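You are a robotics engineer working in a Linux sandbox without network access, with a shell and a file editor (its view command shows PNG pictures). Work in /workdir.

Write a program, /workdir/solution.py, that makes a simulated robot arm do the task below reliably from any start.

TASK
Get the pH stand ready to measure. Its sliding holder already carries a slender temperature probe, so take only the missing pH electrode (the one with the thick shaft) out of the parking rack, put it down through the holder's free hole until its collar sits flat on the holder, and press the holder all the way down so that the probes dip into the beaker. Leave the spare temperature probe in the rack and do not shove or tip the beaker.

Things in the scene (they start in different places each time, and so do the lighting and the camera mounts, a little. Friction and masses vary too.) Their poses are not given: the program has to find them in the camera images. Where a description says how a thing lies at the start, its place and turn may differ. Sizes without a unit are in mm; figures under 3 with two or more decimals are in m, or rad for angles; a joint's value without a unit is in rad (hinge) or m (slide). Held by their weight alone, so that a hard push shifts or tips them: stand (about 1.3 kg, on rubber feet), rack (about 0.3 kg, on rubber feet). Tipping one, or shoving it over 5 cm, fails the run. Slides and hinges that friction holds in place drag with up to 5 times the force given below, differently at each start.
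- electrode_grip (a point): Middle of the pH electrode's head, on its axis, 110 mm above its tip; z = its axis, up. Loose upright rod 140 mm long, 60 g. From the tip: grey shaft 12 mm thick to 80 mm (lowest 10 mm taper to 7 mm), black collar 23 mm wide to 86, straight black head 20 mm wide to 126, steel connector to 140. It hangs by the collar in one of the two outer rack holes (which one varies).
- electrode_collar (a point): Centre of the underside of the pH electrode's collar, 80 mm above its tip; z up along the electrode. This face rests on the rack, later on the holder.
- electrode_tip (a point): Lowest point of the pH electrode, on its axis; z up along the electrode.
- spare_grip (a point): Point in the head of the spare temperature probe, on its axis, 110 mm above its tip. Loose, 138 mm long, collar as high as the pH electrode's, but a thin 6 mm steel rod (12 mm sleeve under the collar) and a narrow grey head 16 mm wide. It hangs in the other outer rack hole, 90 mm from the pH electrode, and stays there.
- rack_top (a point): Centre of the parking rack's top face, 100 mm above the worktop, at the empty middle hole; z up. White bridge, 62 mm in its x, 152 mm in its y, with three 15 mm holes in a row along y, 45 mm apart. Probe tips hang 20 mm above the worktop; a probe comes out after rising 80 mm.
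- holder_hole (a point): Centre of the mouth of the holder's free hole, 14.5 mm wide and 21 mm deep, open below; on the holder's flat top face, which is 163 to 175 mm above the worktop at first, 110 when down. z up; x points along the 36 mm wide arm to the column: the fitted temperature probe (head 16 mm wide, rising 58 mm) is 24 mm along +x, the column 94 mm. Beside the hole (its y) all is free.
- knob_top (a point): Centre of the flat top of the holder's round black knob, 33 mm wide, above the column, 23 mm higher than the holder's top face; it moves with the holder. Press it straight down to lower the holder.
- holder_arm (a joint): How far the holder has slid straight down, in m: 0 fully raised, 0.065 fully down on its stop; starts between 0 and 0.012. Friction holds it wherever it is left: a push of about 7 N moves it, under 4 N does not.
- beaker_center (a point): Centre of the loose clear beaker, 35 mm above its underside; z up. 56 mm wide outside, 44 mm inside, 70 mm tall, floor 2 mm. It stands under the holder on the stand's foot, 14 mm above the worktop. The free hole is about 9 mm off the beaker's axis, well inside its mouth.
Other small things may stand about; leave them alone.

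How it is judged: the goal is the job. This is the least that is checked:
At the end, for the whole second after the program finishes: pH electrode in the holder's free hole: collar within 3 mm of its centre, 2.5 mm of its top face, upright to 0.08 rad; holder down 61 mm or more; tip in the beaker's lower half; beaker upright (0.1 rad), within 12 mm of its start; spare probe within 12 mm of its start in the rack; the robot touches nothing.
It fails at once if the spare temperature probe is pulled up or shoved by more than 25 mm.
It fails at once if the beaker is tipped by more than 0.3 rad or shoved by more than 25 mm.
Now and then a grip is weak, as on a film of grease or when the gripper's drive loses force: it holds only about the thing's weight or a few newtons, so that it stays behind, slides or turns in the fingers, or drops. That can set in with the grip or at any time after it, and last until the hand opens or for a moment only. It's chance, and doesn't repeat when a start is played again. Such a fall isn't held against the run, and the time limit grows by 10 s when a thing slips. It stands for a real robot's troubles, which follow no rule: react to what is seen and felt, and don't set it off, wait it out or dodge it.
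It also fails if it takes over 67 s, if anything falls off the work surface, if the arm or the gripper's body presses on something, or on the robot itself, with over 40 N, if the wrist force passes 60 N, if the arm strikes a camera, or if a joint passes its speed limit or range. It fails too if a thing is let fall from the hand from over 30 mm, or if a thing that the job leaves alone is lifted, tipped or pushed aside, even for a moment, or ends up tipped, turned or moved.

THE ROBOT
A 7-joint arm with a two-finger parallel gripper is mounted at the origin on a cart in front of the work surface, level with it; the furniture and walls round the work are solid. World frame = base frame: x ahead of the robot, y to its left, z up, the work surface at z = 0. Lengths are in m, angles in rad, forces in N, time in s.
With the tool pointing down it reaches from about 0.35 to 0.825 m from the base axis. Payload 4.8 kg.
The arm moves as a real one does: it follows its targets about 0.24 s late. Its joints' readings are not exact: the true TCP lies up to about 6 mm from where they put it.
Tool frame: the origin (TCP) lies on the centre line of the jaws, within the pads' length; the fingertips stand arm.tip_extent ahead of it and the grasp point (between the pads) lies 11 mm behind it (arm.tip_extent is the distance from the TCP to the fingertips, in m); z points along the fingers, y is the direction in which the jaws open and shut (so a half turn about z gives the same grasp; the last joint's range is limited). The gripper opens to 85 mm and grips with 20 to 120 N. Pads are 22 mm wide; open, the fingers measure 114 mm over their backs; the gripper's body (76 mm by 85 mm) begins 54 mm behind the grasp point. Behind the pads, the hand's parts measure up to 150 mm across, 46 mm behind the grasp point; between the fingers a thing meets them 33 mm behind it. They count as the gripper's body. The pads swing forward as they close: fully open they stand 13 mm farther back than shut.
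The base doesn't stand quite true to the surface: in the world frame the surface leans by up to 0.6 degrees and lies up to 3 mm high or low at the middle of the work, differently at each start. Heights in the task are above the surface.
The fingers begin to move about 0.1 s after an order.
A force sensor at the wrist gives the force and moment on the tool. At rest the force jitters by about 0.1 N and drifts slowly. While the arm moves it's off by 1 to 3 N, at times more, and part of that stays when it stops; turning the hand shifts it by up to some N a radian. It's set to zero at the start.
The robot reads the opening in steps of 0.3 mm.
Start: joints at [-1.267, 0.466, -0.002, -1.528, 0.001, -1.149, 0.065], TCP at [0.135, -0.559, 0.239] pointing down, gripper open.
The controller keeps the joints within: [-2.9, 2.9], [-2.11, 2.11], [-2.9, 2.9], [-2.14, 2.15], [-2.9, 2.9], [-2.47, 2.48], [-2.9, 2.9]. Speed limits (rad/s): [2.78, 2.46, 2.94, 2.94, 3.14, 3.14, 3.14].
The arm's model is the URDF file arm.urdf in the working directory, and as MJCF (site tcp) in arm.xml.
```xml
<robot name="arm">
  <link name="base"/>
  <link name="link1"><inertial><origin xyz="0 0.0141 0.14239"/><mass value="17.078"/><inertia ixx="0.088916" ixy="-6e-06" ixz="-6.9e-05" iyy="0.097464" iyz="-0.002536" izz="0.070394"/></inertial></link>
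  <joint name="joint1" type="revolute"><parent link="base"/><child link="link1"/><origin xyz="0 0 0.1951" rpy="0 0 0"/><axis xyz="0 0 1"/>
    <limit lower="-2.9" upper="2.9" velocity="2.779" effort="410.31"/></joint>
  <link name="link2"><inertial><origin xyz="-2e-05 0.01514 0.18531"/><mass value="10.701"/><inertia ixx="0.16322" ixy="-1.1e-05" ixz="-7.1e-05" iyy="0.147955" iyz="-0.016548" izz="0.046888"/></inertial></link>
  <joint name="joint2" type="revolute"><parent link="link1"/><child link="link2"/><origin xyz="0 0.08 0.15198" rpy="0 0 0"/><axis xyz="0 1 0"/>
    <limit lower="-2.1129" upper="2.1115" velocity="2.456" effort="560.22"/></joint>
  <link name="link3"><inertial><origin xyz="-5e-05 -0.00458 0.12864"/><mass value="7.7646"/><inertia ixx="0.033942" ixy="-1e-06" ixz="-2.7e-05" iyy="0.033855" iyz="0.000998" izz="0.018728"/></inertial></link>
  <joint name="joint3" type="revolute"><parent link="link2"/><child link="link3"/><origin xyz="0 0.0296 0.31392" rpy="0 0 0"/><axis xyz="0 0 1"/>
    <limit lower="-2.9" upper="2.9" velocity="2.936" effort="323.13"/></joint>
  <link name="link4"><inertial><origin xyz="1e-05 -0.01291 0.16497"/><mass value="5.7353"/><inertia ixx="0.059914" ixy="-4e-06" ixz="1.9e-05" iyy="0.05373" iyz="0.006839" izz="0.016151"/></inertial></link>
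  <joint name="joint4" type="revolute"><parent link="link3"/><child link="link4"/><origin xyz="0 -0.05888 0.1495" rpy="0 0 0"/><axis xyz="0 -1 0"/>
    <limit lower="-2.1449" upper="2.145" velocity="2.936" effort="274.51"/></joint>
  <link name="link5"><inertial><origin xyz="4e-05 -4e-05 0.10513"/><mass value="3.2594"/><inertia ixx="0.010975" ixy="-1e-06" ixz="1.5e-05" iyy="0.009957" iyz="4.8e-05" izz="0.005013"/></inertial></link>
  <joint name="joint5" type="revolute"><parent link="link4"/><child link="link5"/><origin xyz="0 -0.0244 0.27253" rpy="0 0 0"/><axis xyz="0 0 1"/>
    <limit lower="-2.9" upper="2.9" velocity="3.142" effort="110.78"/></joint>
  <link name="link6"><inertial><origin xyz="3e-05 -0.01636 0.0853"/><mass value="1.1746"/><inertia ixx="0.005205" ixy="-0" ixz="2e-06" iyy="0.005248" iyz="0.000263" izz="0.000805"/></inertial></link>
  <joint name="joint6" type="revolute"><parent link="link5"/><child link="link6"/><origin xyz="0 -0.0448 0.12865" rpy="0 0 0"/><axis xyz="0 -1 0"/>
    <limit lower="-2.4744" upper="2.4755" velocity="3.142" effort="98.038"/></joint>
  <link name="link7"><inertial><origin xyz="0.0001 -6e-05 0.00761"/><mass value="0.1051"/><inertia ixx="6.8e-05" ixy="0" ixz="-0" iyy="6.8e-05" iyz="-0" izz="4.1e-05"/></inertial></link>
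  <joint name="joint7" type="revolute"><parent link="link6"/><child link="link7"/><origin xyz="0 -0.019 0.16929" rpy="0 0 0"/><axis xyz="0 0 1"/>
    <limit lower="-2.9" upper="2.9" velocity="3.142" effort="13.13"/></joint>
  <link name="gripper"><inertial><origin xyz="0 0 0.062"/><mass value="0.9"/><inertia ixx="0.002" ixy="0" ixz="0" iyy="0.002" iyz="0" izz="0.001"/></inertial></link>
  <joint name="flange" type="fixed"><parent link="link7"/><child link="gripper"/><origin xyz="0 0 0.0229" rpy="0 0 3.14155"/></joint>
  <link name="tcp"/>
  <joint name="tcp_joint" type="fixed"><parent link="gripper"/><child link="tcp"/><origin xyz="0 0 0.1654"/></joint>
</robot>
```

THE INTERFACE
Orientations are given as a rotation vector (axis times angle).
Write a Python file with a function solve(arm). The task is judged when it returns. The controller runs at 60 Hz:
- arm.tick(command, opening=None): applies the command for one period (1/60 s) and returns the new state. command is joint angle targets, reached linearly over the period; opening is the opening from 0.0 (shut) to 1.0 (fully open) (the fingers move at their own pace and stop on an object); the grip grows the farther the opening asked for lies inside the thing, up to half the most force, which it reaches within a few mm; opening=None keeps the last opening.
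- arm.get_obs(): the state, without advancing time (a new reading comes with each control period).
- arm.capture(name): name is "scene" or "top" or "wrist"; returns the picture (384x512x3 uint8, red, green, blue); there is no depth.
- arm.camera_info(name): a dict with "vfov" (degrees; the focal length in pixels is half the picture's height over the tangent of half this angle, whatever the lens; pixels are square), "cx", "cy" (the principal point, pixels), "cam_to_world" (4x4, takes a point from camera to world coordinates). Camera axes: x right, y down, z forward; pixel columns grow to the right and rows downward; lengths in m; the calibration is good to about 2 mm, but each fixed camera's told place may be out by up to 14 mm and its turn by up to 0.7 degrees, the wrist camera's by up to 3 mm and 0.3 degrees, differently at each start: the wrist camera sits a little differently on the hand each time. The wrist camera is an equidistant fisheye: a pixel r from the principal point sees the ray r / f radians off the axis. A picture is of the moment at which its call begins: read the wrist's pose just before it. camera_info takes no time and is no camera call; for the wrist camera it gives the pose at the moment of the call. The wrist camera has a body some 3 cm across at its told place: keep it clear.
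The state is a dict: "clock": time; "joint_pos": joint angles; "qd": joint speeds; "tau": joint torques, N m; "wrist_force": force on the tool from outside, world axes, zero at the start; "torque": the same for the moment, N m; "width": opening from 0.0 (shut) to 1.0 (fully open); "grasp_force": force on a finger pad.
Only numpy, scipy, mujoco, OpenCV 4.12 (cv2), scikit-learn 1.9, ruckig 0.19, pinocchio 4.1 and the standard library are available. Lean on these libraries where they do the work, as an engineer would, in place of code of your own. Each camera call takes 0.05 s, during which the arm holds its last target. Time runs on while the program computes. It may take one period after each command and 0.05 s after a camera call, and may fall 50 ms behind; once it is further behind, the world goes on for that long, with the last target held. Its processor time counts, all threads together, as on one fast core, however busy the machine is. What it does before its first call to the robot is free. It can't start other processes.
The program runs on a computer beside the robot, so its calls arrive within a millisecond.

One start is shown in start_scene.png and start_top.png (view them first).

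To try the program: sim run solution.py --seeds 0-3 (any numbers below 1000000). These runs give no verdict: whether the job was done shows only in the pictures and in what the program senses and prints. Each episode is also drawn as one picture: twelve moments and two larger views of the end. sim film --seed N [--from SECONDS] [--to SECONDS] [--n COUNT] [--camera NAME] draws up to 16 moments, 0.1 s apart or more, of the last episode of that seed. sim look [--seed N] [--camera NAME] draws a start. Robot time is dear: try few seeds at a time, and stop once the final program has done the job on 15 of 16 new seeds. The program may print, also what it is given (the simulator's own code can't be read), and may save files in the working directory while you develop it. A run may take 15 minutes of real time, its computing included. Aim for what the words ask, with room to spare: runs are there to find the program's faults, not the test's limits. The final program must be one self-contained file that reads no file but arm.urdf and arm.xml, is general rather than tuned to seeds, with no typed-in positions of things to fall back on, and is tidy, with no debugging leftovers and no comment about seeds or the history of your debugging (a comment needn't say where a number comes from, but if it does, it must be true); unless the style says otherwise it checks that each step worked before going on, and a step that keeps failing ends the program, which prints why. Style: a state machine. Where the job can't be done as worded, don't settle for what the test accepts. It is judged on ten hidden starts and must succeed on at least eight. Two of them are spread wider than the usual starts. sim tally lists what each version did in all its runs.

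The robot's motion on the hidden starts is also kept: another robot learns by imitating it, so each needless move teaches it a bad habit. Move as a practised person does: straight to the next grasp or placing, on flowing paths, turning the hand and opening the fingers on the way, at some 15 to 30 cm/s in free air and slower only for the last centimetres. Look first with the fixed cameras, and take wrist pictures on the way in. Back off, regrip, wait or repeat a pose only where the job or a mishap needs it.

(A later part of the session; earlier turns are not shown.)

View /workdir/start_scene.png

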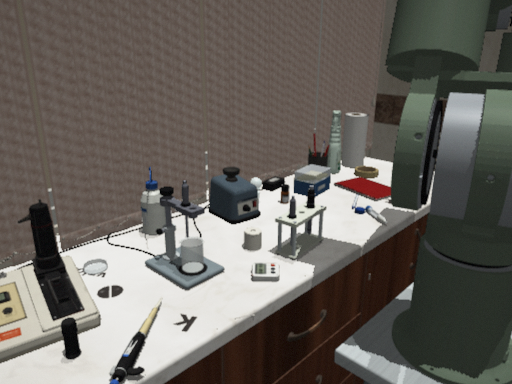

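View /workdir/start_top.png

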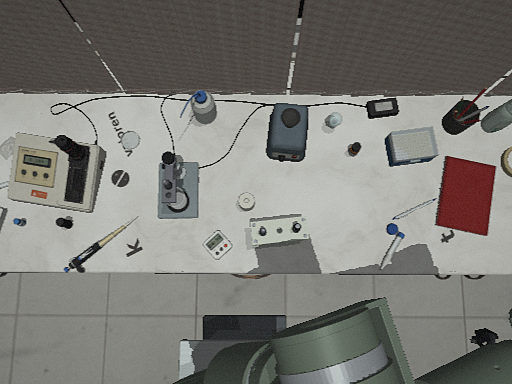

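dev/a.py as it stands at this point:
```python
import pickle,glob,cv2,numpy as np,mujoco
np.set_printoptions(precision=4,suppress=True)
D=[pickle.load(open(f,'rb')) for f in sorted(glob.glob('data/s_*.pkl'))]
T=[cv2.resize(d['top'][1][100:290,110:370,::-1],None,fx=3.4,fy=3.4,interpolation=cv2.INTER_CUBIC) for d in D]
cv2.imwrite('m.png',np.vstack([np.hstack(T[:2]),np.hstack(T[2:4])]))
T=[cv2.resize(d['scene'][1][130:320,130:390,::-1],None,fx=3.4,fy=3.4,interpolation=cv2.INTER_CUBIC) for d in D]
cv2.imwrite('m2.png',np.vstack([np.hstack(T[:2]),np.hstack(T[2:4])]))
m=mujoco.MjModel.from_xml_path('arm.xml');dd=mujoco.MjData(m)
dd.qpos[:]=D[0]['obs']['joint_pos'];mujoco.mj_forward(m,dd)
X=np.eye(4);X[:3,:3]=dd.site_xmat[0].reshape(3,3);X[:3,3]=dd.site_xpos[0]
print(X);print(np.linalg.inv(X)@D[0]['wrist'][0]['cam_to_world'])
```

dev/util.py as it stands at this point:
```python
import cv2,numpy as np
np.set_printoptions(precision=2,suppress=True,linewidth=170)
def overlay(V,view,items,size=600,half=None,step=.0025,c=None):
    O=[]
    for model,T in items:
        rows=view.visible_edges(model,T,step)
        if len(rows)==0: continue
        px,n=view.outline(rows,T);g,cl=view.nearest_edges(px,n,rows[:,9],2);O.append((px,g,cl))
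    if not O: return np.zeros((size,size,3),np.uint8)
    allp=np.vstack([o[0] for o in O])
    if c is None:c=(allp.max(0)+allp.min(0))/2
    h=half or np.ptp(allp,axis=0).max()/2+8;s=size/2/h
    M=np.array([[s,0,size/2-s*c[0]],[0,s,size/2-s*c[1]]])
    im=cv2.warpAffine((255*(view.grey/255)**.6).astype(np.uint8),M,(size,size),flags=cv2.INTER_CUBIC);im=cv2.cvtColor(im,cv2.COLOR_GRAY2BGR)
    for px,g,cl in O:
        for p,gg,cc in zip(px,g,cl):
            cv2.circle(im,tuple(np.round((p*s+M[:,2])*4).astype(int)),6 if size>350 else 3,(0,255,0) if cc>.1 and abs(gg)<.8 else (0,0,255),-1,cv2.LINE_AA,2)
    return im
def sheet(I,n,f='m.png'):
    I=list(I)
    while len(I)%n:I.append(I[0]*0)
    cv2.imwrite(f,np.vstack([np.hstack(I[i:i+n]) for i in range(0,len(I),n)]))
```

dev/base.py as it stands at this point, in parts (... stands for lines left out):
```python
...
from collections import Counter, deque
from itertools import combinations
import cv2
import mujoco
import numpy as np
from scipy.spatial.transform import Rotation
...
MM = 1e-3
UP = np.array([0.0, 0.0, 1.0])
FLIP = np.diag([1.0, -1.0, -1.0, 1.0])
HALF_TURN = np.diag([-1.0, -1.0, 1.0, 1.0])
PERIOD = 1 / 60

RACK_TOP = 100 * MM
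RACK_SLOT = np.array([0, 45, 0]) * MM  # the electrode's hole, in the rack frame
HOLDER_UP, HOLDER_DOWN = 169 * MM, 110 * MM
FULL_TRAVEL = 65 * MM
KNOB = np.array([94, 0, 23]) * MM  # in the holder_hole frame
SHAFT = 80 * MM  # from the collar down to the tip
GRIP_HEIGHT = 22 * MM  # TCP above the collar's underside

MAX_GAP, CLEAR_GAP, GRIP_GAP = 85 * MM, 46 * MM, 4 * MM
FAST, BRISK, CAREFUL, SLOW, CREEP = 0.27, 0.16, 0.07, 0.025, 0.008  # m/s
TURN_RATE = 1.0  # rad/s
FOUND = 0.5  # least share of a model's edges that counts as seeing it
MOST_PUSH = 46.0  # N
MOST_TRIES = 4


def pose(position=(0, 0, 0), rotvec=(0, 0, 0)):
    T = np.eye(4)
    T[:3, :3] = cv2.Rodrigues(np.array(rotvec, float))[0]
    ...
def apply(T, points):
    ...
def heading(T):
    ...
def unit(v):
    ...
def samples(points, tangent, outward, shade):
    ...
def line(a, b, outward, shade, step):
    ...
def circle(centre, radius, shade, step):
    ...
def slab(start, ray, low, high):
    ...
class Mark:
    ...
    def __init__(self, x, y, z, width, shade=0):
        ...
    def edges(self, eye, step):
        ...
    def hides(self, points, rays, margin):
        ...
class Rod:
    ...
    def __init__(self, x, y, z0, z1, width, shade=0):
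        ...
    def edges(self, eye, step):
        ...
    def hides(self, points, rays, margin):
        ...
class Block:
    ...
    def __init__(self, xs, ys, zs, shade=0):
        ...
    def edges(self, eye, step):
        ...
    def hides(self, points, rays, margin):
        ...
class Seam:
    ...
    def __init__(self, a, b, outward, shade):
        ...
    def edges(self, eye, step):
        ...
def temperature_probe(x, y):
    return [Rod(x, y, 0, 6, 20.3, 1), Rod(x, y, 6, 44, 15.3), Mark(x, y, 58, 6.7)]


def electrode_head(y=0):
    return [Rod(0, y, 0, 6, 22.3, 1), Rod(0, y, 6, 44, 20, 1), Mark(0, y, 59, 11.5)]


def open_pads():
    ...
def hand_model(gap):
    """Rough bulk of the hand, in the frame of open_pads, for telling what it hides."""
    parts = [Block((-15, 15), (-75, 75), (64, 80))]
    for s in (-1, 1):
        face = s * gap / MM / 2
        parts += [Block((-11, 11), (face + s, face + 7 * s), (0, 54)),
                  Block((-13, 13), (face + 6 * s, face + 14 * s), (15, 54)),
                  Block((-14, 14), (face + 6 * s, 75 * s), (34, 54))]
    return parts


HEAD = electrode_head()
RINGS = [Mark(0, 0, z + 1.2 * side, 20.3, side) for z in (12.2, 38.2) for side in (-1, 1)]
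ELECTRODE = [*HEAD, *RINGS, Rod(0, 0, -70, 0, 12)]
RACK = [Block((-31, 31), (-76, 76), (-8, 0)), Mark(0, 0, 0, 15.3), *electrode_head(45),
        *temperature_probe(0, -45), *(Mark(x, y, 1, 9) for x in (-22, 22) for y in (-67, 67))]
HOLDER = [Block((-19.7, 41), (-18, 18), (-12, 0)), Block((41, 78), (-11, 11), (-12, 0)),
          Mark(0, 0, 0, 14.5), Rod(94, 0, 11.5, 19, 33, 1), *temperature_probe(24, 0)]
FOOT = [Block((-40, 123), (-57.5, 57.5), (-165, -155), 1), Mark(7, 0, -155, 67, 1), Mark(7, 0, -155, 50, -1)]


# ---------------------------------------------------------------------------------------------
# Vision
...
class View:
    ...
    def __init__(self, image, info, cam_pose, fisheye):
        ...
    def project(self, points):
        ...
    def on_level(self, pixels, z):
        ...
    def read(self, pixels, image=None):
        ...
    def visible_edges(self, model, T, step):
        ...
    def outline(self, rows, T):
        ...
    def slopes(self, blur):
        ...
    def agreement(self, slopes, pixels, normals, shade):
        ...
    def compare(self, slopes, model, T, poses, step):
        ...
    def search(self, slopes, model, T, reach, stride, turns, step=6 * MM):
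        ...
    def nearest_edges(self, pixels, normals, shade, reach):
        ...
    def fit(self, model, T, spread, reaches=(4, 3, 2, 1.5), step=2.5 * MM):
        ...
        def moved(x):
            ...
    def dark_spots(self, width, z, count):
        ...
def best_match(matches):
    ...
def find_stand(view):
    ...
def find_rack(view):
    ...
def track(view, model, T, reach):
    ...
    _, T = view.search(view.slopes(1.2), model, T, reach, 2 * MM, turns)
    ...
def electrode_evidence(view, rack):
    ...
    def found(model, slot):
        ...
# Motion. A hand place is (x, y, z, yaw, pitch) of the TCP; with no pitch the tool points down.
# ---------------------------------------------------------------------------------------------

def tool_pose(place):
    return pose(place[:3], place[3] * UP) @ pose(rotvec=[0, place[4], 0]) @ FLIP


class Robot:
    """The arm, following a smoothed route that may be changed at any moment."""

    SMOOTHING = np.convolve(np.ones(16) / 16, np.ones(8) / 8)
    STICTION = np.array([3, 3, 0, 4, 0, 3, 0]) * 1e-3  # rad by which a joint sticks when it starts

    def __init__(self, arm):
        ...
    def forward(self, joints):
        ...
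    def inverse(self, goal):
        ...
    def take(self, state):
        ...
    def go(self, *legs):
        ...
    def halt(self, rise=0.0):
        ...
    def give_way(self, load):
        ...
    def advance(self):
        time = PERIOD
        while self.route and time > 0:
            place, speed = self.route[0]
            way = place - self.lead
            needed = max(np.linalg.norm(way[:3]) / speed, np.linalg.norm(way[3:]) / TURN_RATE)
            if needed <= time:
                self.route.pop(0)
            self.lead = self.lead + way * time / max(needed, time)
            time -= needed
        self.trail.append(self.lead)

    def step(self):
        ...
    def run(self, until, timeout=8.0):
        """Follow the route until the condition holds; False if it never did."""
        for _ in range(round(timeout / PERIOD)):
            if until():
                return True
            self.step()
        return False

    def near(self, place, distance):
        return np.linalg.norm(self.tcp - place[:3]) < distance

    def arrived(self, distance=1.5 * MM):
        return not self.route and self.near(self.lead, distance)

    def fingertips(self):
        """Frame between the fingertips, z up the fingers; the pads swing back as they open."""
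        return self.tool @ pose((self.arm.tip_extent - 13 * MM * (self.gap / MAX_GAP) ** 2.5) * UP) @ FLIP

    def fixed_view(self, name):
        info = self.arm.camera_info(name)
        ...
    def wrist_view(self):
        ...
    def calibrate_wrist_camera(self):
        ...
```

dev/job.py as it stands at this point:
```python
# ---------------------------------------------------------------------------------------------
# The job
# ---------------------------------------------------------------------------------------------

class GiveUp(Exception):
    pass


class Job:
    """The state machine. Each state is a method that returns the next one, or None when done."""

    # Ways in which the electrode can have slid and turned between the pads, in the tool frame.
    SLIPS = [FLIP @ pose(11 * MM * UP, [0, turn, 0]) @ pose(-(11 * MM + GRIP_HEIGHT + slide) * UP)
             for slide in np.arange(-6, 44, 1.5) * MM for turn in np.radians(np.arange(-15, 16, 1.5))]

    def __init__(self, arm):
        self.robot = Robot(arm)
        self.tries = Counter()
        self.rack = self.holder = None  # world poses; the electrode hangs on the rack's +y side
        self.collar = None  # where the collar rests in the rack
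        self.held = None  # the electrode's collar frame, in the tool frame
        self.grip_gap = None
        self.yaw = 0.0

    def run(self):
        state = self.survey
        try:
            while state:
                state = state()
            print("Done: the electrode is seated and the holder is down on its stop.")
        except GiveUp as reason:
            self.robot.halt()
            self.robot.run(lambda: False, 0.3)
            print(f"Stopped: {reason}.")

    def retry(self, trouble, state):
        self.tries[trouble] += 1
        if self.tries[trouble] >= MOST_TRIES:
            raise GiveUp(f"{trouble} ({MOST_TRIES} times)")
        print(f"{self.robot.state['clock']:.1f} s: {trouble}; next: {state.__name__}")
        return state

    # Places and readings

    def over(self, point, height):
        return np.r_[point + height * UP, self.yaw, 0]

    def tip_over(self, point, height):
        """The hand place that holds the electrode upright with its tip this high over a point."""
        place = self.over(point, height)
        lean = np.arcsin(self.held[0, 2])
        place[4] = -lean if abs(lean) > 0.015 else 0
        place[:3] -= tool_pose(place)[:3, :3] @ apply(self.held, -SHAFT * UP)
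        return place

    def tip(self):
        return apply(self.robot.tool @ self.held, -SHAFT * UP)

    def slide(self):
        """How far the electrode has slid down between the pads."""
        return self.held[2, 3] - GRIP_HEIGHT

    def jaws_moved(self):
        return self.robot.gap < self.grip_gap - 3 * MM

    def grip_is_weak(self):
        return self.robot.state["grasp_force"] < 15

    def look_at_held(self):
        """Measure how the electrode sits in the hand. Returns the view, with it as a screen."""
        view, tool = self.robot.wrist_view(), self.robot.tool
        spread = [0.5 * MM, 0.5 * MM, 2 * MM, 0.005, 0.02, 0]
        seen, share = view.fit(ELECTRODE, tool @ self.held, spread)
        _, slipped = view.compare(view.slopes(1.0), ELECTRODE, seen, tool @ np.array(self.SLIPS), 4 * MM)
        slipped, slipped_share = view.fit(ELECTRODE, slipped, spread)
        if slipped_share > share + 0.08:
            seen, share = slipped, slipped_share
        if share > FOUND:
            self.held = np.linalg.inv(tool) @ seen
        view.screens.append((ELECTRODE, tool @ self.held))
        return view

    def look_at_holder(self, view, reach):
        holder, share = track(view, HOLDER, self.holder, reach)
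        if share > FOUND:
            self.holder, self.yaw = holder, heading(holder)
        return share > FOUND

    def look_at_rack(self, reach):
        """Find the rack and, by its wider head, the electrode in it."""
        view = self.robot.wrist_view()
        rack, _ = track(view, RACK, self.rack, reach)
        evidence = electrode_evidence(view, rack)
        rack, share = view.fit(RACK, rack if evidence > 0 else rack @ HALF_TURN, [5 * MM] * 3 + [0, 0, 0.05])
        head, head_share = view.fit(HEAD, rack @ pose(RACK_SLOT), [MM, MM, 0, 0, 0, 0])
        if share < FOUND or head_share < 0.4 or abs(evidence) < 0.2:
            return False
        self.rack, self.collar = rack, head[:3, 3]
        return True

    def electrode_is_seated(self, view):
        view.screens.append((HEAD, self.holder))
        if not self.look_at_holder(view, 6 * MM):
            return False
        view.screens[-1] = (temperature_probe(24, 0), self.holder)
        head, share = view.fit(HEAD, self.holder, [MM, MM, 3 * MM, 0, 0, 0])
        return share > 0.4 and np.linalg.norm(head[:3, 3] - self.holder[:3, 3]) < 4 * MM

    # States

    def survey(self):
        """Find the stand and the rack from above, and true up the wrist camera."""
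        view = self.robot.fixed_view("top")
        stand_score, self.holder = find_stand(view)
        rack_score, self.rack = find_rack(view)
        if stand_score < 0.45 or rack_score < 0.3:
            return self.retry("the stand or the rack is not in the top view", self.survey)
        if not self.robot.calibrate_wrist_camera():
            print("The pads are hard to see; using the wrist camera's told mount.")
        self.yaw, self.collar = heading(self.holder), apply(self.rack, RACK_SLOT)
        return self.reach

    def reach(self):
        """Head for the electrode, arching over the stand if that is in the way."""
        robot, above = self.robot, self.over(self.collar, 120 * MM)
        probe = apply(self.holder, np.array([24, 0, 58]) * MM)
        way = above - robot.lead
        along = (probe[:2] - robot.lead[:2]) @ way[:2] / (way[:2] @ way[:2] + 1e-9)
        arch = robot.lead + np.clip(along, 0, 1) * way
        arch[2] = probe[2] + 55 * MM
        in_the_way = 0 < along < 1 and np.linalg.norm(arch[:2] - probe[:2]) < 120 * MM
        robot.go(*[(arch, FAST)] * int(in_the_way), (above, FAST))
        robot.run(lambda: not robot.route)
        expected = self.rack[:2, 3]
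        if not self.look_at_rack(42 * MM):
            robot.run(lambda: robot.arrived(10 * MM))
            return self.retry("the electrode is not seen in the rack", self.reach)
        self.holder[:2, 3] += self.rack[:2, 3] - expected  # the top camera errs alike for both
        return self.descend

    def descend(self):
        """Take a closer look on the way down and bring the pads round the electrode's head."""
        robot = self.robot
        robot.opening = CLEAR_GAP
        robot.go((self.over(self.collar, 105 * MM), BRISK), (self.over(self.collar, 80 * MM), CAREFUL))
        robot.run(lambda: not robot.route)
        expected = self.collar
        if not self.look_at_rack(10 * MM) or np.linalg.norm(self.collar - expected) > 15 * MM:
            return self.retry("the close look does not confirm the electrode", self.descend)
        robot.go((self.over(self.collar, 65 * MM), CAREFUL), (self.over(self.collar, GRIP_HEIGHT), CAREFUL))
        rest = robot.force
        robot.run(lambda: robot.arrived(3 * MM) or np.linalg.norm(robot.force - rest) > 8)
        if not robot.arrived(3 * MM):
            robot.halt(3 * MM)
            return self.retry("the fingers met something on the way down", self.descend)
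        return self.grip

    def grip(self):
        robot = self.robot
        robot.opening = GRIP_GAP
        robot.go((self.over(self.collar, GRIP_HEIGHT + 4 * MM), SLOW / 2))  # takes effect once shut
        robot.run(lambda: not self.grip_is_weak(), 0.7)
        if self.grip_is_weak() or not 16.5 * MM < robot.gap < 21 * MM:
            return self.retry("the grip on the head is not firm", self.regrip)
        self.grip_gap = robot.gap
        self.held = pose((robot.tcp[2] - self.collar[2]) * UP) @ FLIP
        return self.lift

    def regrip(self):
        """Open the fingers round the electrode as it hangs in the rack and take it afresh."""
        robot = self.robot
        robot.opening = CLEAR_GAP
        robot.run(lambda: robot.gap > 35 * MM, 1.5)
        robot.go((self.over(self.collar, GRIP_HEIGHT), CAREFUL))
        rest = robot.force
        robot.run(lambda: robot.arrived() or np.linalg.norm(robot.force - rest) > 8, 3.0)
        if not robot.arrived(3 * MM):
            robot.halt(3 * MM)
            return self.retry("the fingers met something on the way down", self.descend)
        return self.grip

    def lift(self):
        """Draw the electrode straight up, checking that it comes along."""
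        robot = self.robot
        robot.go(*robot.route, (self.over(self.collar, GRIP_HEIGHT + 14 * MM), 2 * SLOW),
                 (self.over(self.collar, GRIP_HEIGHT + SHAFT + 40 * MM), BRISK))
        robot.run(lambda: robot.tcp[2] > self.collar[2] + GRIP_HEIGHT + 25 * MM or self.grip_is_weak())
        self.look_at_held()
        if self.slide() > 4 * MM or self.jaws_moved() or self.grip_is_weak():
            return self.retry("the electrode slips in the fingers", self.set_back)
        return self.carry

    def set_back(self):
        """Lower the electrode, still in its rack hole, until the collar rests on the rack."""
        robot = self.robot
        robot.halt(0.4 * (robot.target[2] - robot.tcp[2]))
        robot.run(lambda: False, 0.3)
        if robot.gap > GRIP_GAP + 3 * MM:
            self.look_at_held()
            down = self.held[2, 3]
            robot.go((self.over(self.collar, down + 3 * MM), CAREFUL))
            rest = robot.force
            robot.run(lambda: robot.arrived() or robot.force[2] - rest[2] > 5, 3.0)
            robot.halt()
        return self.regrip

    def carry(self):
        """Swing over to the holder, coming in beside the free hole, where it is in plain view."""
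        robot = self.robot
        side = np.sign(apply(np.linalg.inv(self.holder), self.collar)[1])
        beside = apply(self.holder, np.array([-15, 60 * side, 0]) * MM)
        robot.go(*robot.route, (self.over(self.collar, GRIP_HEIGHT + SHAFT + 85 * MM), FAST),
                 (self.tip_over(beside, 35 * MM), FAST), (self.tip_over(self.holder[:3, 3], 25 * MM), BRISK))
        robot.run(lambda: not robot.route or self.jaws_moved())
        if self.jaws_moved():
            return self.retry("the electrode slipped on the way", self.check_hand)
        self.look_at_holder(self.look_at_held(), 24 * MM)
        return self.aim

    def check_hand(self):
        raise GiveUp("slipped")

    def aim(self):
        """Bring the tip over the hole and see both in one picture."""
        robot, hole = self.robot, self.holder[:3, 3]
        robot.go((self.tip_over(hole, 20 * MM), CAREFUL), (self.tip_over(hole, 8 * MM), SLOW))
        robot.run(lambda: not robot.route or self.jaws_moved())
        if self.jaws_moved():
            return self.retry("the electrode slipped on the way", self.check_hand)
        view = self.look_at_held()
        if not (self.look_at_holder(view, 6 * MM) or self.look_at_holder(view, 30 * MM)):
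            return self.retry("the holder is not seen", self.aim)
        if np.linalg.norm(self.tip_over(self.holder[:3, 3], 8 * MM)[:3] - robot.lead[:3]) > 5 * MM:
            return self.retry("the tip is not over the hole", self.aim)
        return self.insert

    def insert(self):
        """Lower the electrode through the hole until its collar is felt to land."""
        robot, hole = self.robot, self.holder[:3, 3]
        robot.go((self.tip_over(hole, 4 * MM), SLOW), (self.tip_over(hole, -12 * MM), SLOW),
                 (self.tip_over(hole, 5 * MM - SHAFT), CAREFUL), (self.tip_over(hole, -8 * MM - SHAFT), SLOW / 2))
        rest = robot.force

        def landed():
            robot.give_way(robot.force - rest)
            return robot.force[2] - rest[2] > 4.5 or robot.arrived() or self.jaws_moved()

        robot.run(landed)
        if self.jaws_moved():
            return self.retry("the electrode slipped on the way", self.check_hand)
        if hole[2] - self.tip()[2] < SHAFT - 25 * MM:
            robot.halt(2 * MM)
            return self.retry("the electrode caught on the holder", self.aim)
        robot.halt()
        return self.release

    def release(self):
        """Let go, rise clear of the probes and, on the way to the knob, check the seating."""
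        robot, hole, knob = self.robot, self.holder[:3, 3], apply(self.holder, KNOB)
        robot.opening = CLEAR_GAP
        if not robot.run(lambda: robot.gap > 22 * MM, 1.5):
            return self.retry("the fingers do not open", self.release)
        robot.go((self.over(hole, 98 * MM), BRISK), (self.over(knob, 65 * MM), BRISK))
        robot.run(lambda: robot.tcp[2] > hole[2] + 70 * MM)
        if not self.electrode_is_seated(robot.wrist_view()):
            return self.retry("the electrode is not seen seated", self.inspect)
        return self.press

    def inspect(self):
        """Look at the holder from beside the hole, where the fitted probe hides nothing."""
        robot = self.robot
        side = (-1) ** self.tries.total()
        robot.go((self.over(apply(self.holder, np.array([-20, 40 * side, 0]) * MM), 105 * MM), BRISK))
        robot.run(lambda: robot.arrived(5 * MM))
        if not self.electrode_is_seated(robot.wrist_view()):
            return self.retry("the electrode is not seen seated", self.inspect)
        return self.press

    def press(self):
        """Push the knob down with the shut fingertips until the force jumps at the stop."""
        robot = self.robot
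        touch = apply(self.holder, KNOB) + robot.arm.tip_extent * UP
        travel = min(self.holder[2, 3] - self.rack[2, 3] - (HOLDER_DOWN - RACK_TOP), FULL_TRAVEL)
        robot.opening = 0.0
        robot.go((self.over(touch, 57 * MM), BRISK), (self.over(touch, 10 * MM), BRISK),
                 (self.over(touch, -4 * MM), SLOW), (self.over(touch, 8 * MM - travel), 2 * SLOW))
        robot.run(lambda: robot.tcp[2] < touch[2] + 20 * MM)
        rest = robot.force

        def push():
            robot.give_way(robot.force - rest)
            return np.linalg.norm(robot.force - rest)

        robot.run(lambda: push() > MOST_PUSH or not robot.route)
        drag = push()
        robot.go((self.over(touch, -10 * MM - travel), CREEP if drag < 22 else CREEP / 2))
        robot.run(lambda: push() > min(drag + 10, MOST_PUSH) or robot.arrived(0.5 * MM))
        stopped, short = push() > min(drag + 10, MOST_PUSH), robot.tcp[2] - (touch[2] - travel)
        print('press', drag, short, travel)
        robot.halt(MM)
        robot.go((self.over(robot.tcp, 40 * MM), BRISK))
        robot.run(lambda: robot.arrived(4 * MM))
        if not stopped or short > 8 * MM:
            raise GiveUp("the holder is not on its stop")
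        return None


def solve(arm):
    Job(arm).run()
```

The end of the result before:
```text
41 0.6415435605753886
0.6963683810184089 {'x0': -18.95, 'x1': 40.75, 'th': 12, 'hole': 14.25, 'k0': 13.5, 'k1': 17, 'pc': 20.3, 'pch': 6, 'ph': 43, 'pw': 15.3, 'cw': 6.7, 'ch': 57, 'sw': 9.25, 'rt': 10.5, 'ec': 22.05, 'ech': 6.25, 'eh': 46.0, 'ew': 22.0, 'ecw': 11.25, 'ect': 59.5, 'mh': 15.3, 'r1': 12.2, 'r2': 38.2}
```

```bash
cd /workdir; python - <<'E'
s=open('dev/base.py').read()+open('dev/job.py').read()
def rep(a,b):
    global s
    assert s.count(a)==1,(s.count(a),a);s=s.replace(a,b)
def block(a,b,new):
    global s
    i=s.index(a);j=s.index(b,i);s=s[:i]+new+s[j:]
rep("(-19.7, 41)","(-19.2, 41)");rep("Rod(94, 0, 11.5, 19, 33, 1)","Rod(94, 0, 13, 18, 33, 1)")
rep("Rod(0, y, 6, 44, 20, 1)","Rod(0, y, 0, 45, 20, 1)");rep("Rod(x, y, 6, 44, 15.3), Mark(x, y, 58, 6.7)","Rod(x, y, 0, 43.5, 15.3), Mark(x, y, 57.5, 6.7)")
rep("FOUND = 0.5  # least share of a model's edges that counts as seeing it","FOUND, GLIMPSED = 0.5, 0.38  # least share of a model's edges in a slow and in a fast, blurred picture")
rep("TURN_RATE = 1.0  # rad/s\n","TURN_RATE = 1.0  # rad/s\nINNER_REACH = 0.39  # paths bend round the base at this radius\n")
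rep("MOST_PUSH = 46.0  # N","TOUCH, BUMP, MOST_PUSH = 4.5, 8.0, 47.0  # N")
rep('''class Robot:''','''def round_base(place, goal):
    """The place, moved outward if it is too near the base on its way to the goal."""
    least = min(INNER_REACH, np.hypot(*goal[:2]))
    return np.r_[place[:2] * max(1, least / np.hypot(*place[:2])), place[2:]]


class Robot:''')
rep("""            self.lead = self.lead + way * time / max(needed, time)
""","""            ahead = self.lead + way * time / max(needed, time)
            self.lead = round_base(ahead, min(place, self.lead, key=lambda p: np.hypot(*p[:2])))
""")
block("def round_base","class Robot",'''def round_base(place, start, goal):
    """A place on the way from start to goal, moved outward if it cuts in too near the base."""
    least = min(INNER_REACH, np.hypot(*start[:2]), np.hypot(*goal[:2]))
    return np.r_[place[:2] * max(1, least / np.hypot(*place[:2])), place[2:]]


''')
rep("""            ahead = self.lead + way * time / max(needed, time)
            self.lead = round_base(ahead, min(place, self.lead, key=lambda p: np.hypot(*p[:2])))
""","""            self.lead = round_base(self.lead + way * time / max(needed, time), self.lead, place)
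""")
block("    def near(self","    def fingertips",'''    def wait(self, time):
        self.run(lambda: False, time)

    def arrived(self, distance=1.5 * MM):
        return not self.route and np.linalg.norm(self.tcp - self.lead[:3]) < distance

''')
rep("""    SLIPS = [FLIP @ pose(11 * MM * UP, [0, turn, 0]) @ pose(-(11 * MM + GRIP_HEIGHT + slide) * UP)
             for slide in np.arange(-6, 44, 1.5) * MM for turn in np.radians(np.arange(-15, 16, 1.5))]
""","""    SLIPS = np.array([FLIP @ pose([0, 0, 11 * MM - slide / 2], [0, turn, 0])
                      @ pose([0, 0, -11 * MM - slide / 2 - GRIP_HEIGHT])
                      for slide in np.arange(-6, 44, 1.5) * MM
                      for turn in np.radians(np.arange(-15, 16, 1.5))])
""")
rep("tool @ np.array(self.SLIPS)","tool @ self.SLIPS")
rep("        self.grip_gap = None\n","        self.grip_gap = self.grip_force = None  # as last felt\n        self.stop_below = None  # a TCP height down to which the holder cannot meet its stop\n")
rep("self.robot.run(lambda: False, 0.3)","self.robot.wait(0.3)")
block("    def jaws_moved","    def look_at_held",'''    def note_grip(self):
        self.grip_gap, self.grip_force = self.robot.gap, self.robot.state["grasp_force"]

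    def grip_changed(self):
        return (self.robot.gap < self.grip_gap - 3 * MM
                or self.robot.state["grasp_force"] < self.grip_force / 3 - 2)

    def holding(self):
        return self.robot.gap > GRIP_GAP + 3 * MM

    def tip_is_in(self, mouth):
        offset = self.tip() - mouth
        return offset[2] < -2 * MM and np.hypot(*offset[:2]) < 6 * MM

''')
rep('''    def look_at_holder(self, view, reach):
        holder, share = track(view, HOLDER, self.holder, reach)
        if share > FOUND:
            self.holder, self.yaw = holder, heading(holder)
        return share > FOUND
''','''    def look_at_holder(self, view, reach, least=FOUND):
        holder, share = track(view, HOLDER, self.holder, reach)
        if share > least:
            self.holder, self.yaw = holder, heading(holder)
        return share > least
''')
rep("        if share > FOUND:\n            self.held","        if share > GLIMPSED:\n            self.held")
block("    def look_at_rack","    def electrode_is_seated",'''    def look_at_rack(self, reach, least=FOUND):
        """Find the rack and, by its wider head, the electrode. Returns the evidence for that
        choice of head, or None if the rack is not seen."""
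        view = self.robot.wrist_view()
        rack, share = track(view, RACK, self.rack, reach)
        evidence = electrode_evidence(view, rack)
        if evidence < -0.1:
            rack, share = track(view, RACK, rack @ HALF_TURN, 4 * MM)
            evidence = electrode_evidence(view, rack)
        if share < least:
            return None
        head, _ = view.fit(HEAD, rack @ pose(RACK_SLOT), [MM, MM, 0, 0, 0, 0])
        self.rack, self.collar = rack, head[:3, 3]
        return evidence

''')
rep("""        arch = robot.lead + np.clip(along, 0, 1) * way
""","""        arch = round_base(robot.lead + np.clip(along, 0, 1) * way, robot.lead, above)
""")
rep("probe[:2]) < 120 * MM","probe[:2]) < 130 * MM")
rep("        if not self.look_at_rack(42 * MM):","        if self.look_at_rack(42 * MM, GLIMPSED) is None:")
rep('''        if not self.look_at_rack(10 * MM) or np.linalg.norm(self.collar - expected) > 15 * MM:
            return self.retry("the close look does not confirm the electrode", self.descend)
''','''        evidence = self.look_at_rack(12 * MM)
        if evidence is None or evidence < 0.2:
            self.yaw = np.arctan(np.tan(heading(self.rack)))  # square on, no finger hides a probe
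            return self.retry("the close look does not confirm the electrode", self.look_again)
        if np.linalg.norm((self.collar - expected)[:2]) > 12 * MM:
            return self.retry("the hand is not over the electrode", self.descend)
''')
rep('''            robot.run(lambda: robot.arrived(10 * MM))
            return self.retry("the electrode is not seen in the rack", self.reach)
''','''            return self.retry("the rack is not seen from the wrist", self.look_again)
''')
rep('''    def descend(self):''','''    def look_again(self):
        """Find the rack from a standstill above it."""
        self.robot.go((self.over(self.collar, 120 * MM), BRISK))
        self.robot.run(lambda: self.robot.arrived(5 * MM))
        if self.look_at_rack(50 * MM, GLIMPSED) is None:
            return self.retry("the rack is not seen from the wrist", self.look_again)
        return self.descend

    def descend(self):''')
block("        robot.go((self.over(self.collar, 65 * MM), CAREFUL)","    def release",'''        robot.go((self.over(self.collar, 65 * MM), CAREFUL))
        return self.grip

    def grip(self):
        """Bring the pads round the electrode's head and shut them."""
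        robot, rest = self.robot, self.robot.force
        robot.go(*robot.route, (self.over(self.collar, GRIP_HEIGHT), CAREFUL))
        robot.run(lambda: robot.arrived(3 * MM) or np.linalg.norm(robot.force - rest) > BUMP, 3.0)
        if not robot.arrived(3 * MM):
            robot.halt(3 * MM)
            return self.retry("the fingers did not get down round the head", self.look_again)
        robot.opening = GRIP_GAP
        robot.go((self.over(self.collar, GRIP_HEIGHT + 4 * MM), SLOW / 2))  # the arm lags till they shut
        if not robot.run(lambda: robot.state["grasp_force"] > 20, 0.7) or not 16.5 * MM < robot.gap < 22 * MM:
            return self.retry("the grip on the head is not firm", self.regrip)
        self.note_grip()
        self.held = pose((robot.tcp[2] - self.collar[2]) * UP) @ FLIP
        return self.lift

    def regrip(self):
        """Open the fingers round the electrode as it hangs in the rack, to take it afresh."""
        self.robot.opening = CLEAR_GAP
        self.robot.run(lambda: self.robot.gap > 38 * MM, 1.5)
        return self.grip

    def lift(self):
        """Draw the electrode straight up, checking that it comes along."""
        robot = self.robot
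        robot.go(*robot.route, (self.over(self.collar, GRIP_HEIGHT + 14 * MM), 2 * SLOW),
                 (self.over(self.collar, GRIP_HEIGHT + SHAFT + 10 * MM), BRISK),
                 (self.over(self.collar, GRIP_HEIGHT + SHAFT + 80 * MM), FAST))
        robot.run(lambda: robot.tcp[2] > self.collar[2] + GRIP_HEIGHT + 25 * MM or self.grip_changed())
        if not self.grip_changed():
            self.look_at_held()
        if self.grip_changed() or self.slide() > 5 * MM:
            return self.retry("the electrode slips as it is lifted", self.check_hand)
        return self.carry

    def carry(self):
        """Swing over to the holder, coming in beside the free hole, where it is in plain view."""
        robot, hole = self.robot, self.holder[:3, 3]
        side = np.sign(apply(np.linalg.inv(self.holder), robot.tcp)[1])
        beside = apply(self.holder, np.array([-15, 60 * side, 0]) * MM)
        robot.go(*robot.route, (self.tip_over(beside, 35 * MM), FAST), (self.tip_over(hole, 25 * MM), BRISK))
        robot.run(lambda: not robot.route or self.grip_changed())
        if self.grip_changed():
            return self.retry("the grip gave way while carrying", self.check_hand)
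        self.look_at_holder(self.look_at_held(), 24 * MM, GLIMPSED)
        return self.aim

    def aim(self):
        """Bring the tip over the hole and see both in one picture."""
        robot, hole = self.robot, self.holder[:3, 3]
        robot.go((self.tip_over(hole, 20 * MM), BRISK), (self.tip_over(hole, 7 * MM), SLOW))
        robot.run(lambda: not robot.route or self.grip_changed())
        if self.grip_changed():
            return self.retry("the grip gave way over the holder", self.check_hand)
        view = self.look_at_held()
        if not (self.look_at_holder(view, 8 * MM) or self.look_at_holder(view, 36 * MM)):
            return self.retry("the holder is not seen from the wrist", self.aim)
        if np.linalg.norm(self.tip_over(self.holder[:3, 3], 7 * MM)[:3] - robot.lead[:3]) > 7 * MM:
            return self.retry("the tip is not over the hole", self.aim)
        self.stop_below = self.knob_touch()[2] - FREE_TRAVEL
        return self.insert

    def insert(self):
        """Lower the electrode through the hole until its collar is felt to land."""
        robot, rest, hole = self.robot, self.robot.force, self.holder[:3, 3]
        legs = [(self.tip_over(hole, 4 * MM), SLOW), (self.tip_over(hole, -12 * MM), SLOW),
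                (self.tip_over(hole, 6 * MM - SHAFT), CAREFUL), (self.tip_over(hole, -8 * MM - SHAFT), SLOW / 2)]
        if self.tip_is_in(hole):
            legs = [leg for leg in legs if leg[0][2] < robot.lead[2]]
        robot.go(*legs)

        def landed():
            robot.give_way(robot.force - rest)
            return robot.force[2] - rest[2] > TOUCH or robot.arrived() or self.grip_changed()

        robot.run(landed)
        if self.grip_changed():
            return self.retry("the grip gave way in the holder", self.check_hand)
        robot.halt()
        if hole[2] - self.tip()[2] < SHAFT - 8 * MM:
            self.look_at_held()  # the collar lands early if the electrode has slid down
        if hole[2] - self.tip()[2] < SHAFT - 8 * MM:
            return self.retry("the electrode caught on the holder", self.aim)
        return self.release

    def check_hand(self):
        """After a slip: stop, find out where the electrode is, and go on from there."""
        robot, hole = self.robot, self.holder[:3, 3]
        robot.halt(0.4 * (robot.target[2] - robot.tcp[2]))
        robot.wait(0.35)
        if not self.holding():
            robot.opening = CLEAR_GAP
            if np.linalg.norm((robot.tcp - hole)[:2]) < 10 * MM:
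                return self.release
            if np.linalg.norm((robot.tcp - self.collar)[:2]) < 30 * MM:
                return self.descend if robot.tcp[2] > self.collar[2] + 70 * MM else self.regrip
            raise GiveUp("the electrode fell from the hand between the rack and the holder")
        self.note_grip()
        self.look_at_held()
        if self.tip_is_in(hole):
            return self.insert
        if self.tip()[2] < self.collar[2]:
            return self.set_back
        clear = max(robot.lead[2], self.tip_over(hole, 25 * MM)[2])
        robot.go((np.r_[robot.lead[:2], clear, robot.lead[3:]], BRISK))
        if np.linalg.norm((robot.tcp - hole)[:2]) > 70 * MM:
            return self.carry
        robot.run(lambda: not robot.route)
        self.look_at_holder(self.look_at_held(), 24 * MM)
        return self.aim

    def set_back(self):
        """Lower the electrode, still in its rack hole, until the collar is at the rack."""
        robot, rest = self.robot, self.robot.force
        robot.go((self.over(self.collar, GRIP_HEIGHT + self.slide() + 2 * MM), 2 * SLOW))
        robot.run(lambda: robot.arrived() or robot.force[2] - rest[2] > TOUCH, 3.0)
        robot.halt()
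        return self.regrip

''')
rep('''"""Take a closer look on the way down and bring the pads round the electrode's head."""''','''"""Take a closer look at the electrode on the way down to it."""''')
rep('''    def slide(self):''','''    def knob_touch(self):
        """Where the TCP is when the shut fingertips meet the knob."""
        return apply(self.holder, KNOB) + self.robot.arm.tip_extent * UP

    def slide(self):''')
rep("FULL_TRAVEL = 65 * MM","FREE_TRAVEL = 49 * MM  # the holder starts at least 53 mm above its stop")
rep("HOLDER_UP, HOLDER_DOWN = 169 * MM, 110 * MM","HOLDER_UP = 169 * MM")
block("    def press(self)","def solve",'''    def press(self):
        """Push the knob down with the shut fingertips until the force jumps at the stop."""
        robot, touch = self.robot, self.knob_touch()
        free = FREE_TRAVEL if self.stop_below is None else max(touch[2] - self.stop_below, 0)
        robot.opening = 0.0
        robot.go((self.over(touch, 57 * MM), BRISK), (self.over(touch, 10 * MM), BRISK))
        if free > 4 * MM:
            robot.go(*robot.route, (self.over(touch, -4 * MM), SLOW), (self.over(touch, -free), 2 * SLOW))
        robot.go(*robot.route, (self.over(touch, -free - 26 * MM), CREEP))
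        robot.run(lambda: robot.tcp[2] < touch[2] + 20 * MM)
        rest, pushes = robot.force, deque(maxlen=40)

        def blocked():
            load = robot.force - rest
            robot.give_way(load)
            if load[2] > 3:
                pushes.append(load[2])
            drag = np.median(pushes) if len(pushes) > 24 else MOST_PUSH
            if 18 < drag < MOST_PUSH and robot.route:  # a stiff slide leaves less force to spare
                robot.route[-1] = (robot.route[-1][0], CREEP / 2)
            return load[2] > drag + 10 or np.linalg.norm(load) > MOST_PUSH

        robot.run(lambda: blocked() or robot.arrived(0.5 * MM), 10.0)
        on_stop = blocked() and robot.tcp[2] < touch[2] - free + MM
        robot.halt(MM)
        if pushes:
            self.holder[2, 3] += robot.tcp[2] - touch[2]
        return self.withdraw if on_stop else self.retry("the holder's stop was not felt", self.press)

    def withdraw(self):
        robot = self.robot
        robot.go((self.over(robot.lead[:3], 45 * MM), BRISK))
        if not robot.run(lambda: robot.arrived(2 * MM), 2.0):
            return self.retry("the hand does not come clear", self.withdraw)
        return None


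''')
open('solution.py','w').write(s)
E
cat solution.py dev/wrap.py > dev/try.py
cat > dev/margins.py <<'E'
import pickle,sys,importlib,glob
V=importlib.import_module('try');from util import *
rng=np.random.default_rng(0);pose=V.pose
for f in (['data/r_%s.pkl'%a for a in sys.argv[1:]] or glob.glob('data/r_*')):
    log,pics,fits=pickle.load(open(f,'rb'));out=[]
    for k,name,P,scr,(T,sh) in {(f[0],f[1]):f for f in fits}.values():
        if name not in('RACK','HOLDER'):continue
        v=V.View(pics[k][3],pics[k][2],P,True);v.screens=[(V.hand_model(pics[k][1]['width']*.085),scr[0])]+[(V.ELECTRODE,s) for s in scr[1:]];M=getattr(V,name)
        bad=0;S=[]
        for _ in range(6):
            G=pose([*rng.uniform(-.02,.02,2),rng.uniform(-.01,.01)])@T@pose(rotvec=[0,0,rng.uniform(-.06,.06)])
            U,s=V.track(v,M,G,.04 if name=='RACK' else .026);bad+=np.linalg.norm((U-T)[:2,3])>.004;S.append(s)
        null=V.track(v,M,pose([0.02,.075,0])@T,.024)[1]
        o=f'{name[0]} {min(S):.2f}/{null:.2f}'+(f' BAD{bad}' if bad else '')
        if name=='RACK':
            U,s=V.track(v,M,T@V.HALF_TURN,.04);o+=f' ev {V.electrode_evidence(v,T):.2f} {V.electrode_evidence(v,U):.2f}'
        else:
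            v.screens=v.screens[:1]+[(V.temperature_probe(24,0),T)];o+=' head %.2f'%v.fit(V.HEAD,T,[.001,.001,.003,0,0,0])[1]
        out.append(o)
    print(f[7:11],' | '.join(out))
E
python dev/margins.py
```

```text
2bc0 R 0.45/0.23 BAD1 ev 0.42 -0.46 | R 0.67/0.27 ev 0.82 -0.88 | H 0.55/0.14 head 0.24 | H 0.77/0.11 head 0.27 | H 0.70/0.10 head 0.81
8bf5 R 0.78/0.22 ev 0.89 -0.82 | R 0.77/0.24 ev 1.06 -1.01 | H 0.78/0.23 head 0.11 | H 0.77/0.17 head 0.11 | H 0.81/0.13 head 0.80
901e R 0.72/0.20 ev 0.78 -0.84 | R 0.57/0.14 ev 0.42 -0.41 | H 0.88/0.27 head 0.13 | H 0.76/0.28 head 0.24 | H 0.74/0.18 head 0.80
9ea4 R 0.56/0.15 ev 0.93 -0.84 | R 0.70/0.24 ev 0.92 -1.04 | H 0.84/0.16 head 0.22 | H 0.83/0.14 head 0.26 | H 0.82/0.11 head 0.85
f329 R 0.56/0.20 ev 0.74 -0.57 | R 0.64/0.06 ev 1.00 -1.02 | H 0.56/0.18 head 0.07 | H 0.81/0.22 head 0.29 | H 0.74/0.12 head 0.69
1bdd R 0.67/0.15 ev 0.92 -0.92 | R 0.72/0.18 ev 0.77 -1.06 | H 0.85/0.22 head 0.08 | H 0.86/0.08 head 0.20
a1f6 R 0.83/0.21 ev 0.83 -0.93 | R 0.76/0.18 ev 0.91 -0.87 | H 0.74/0.17 head 0.24 | H 0.83/0.12 head 0.23 | H 0.80/0.10 head 0.83
6d3f R 0.79/0.22 ev 0.94 -0.79 | R 0.79/0.16 ev 0.88 -0.83 | H 0.72/0.21 head 0.14 | H 0.74/0.19 head 0.24
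```

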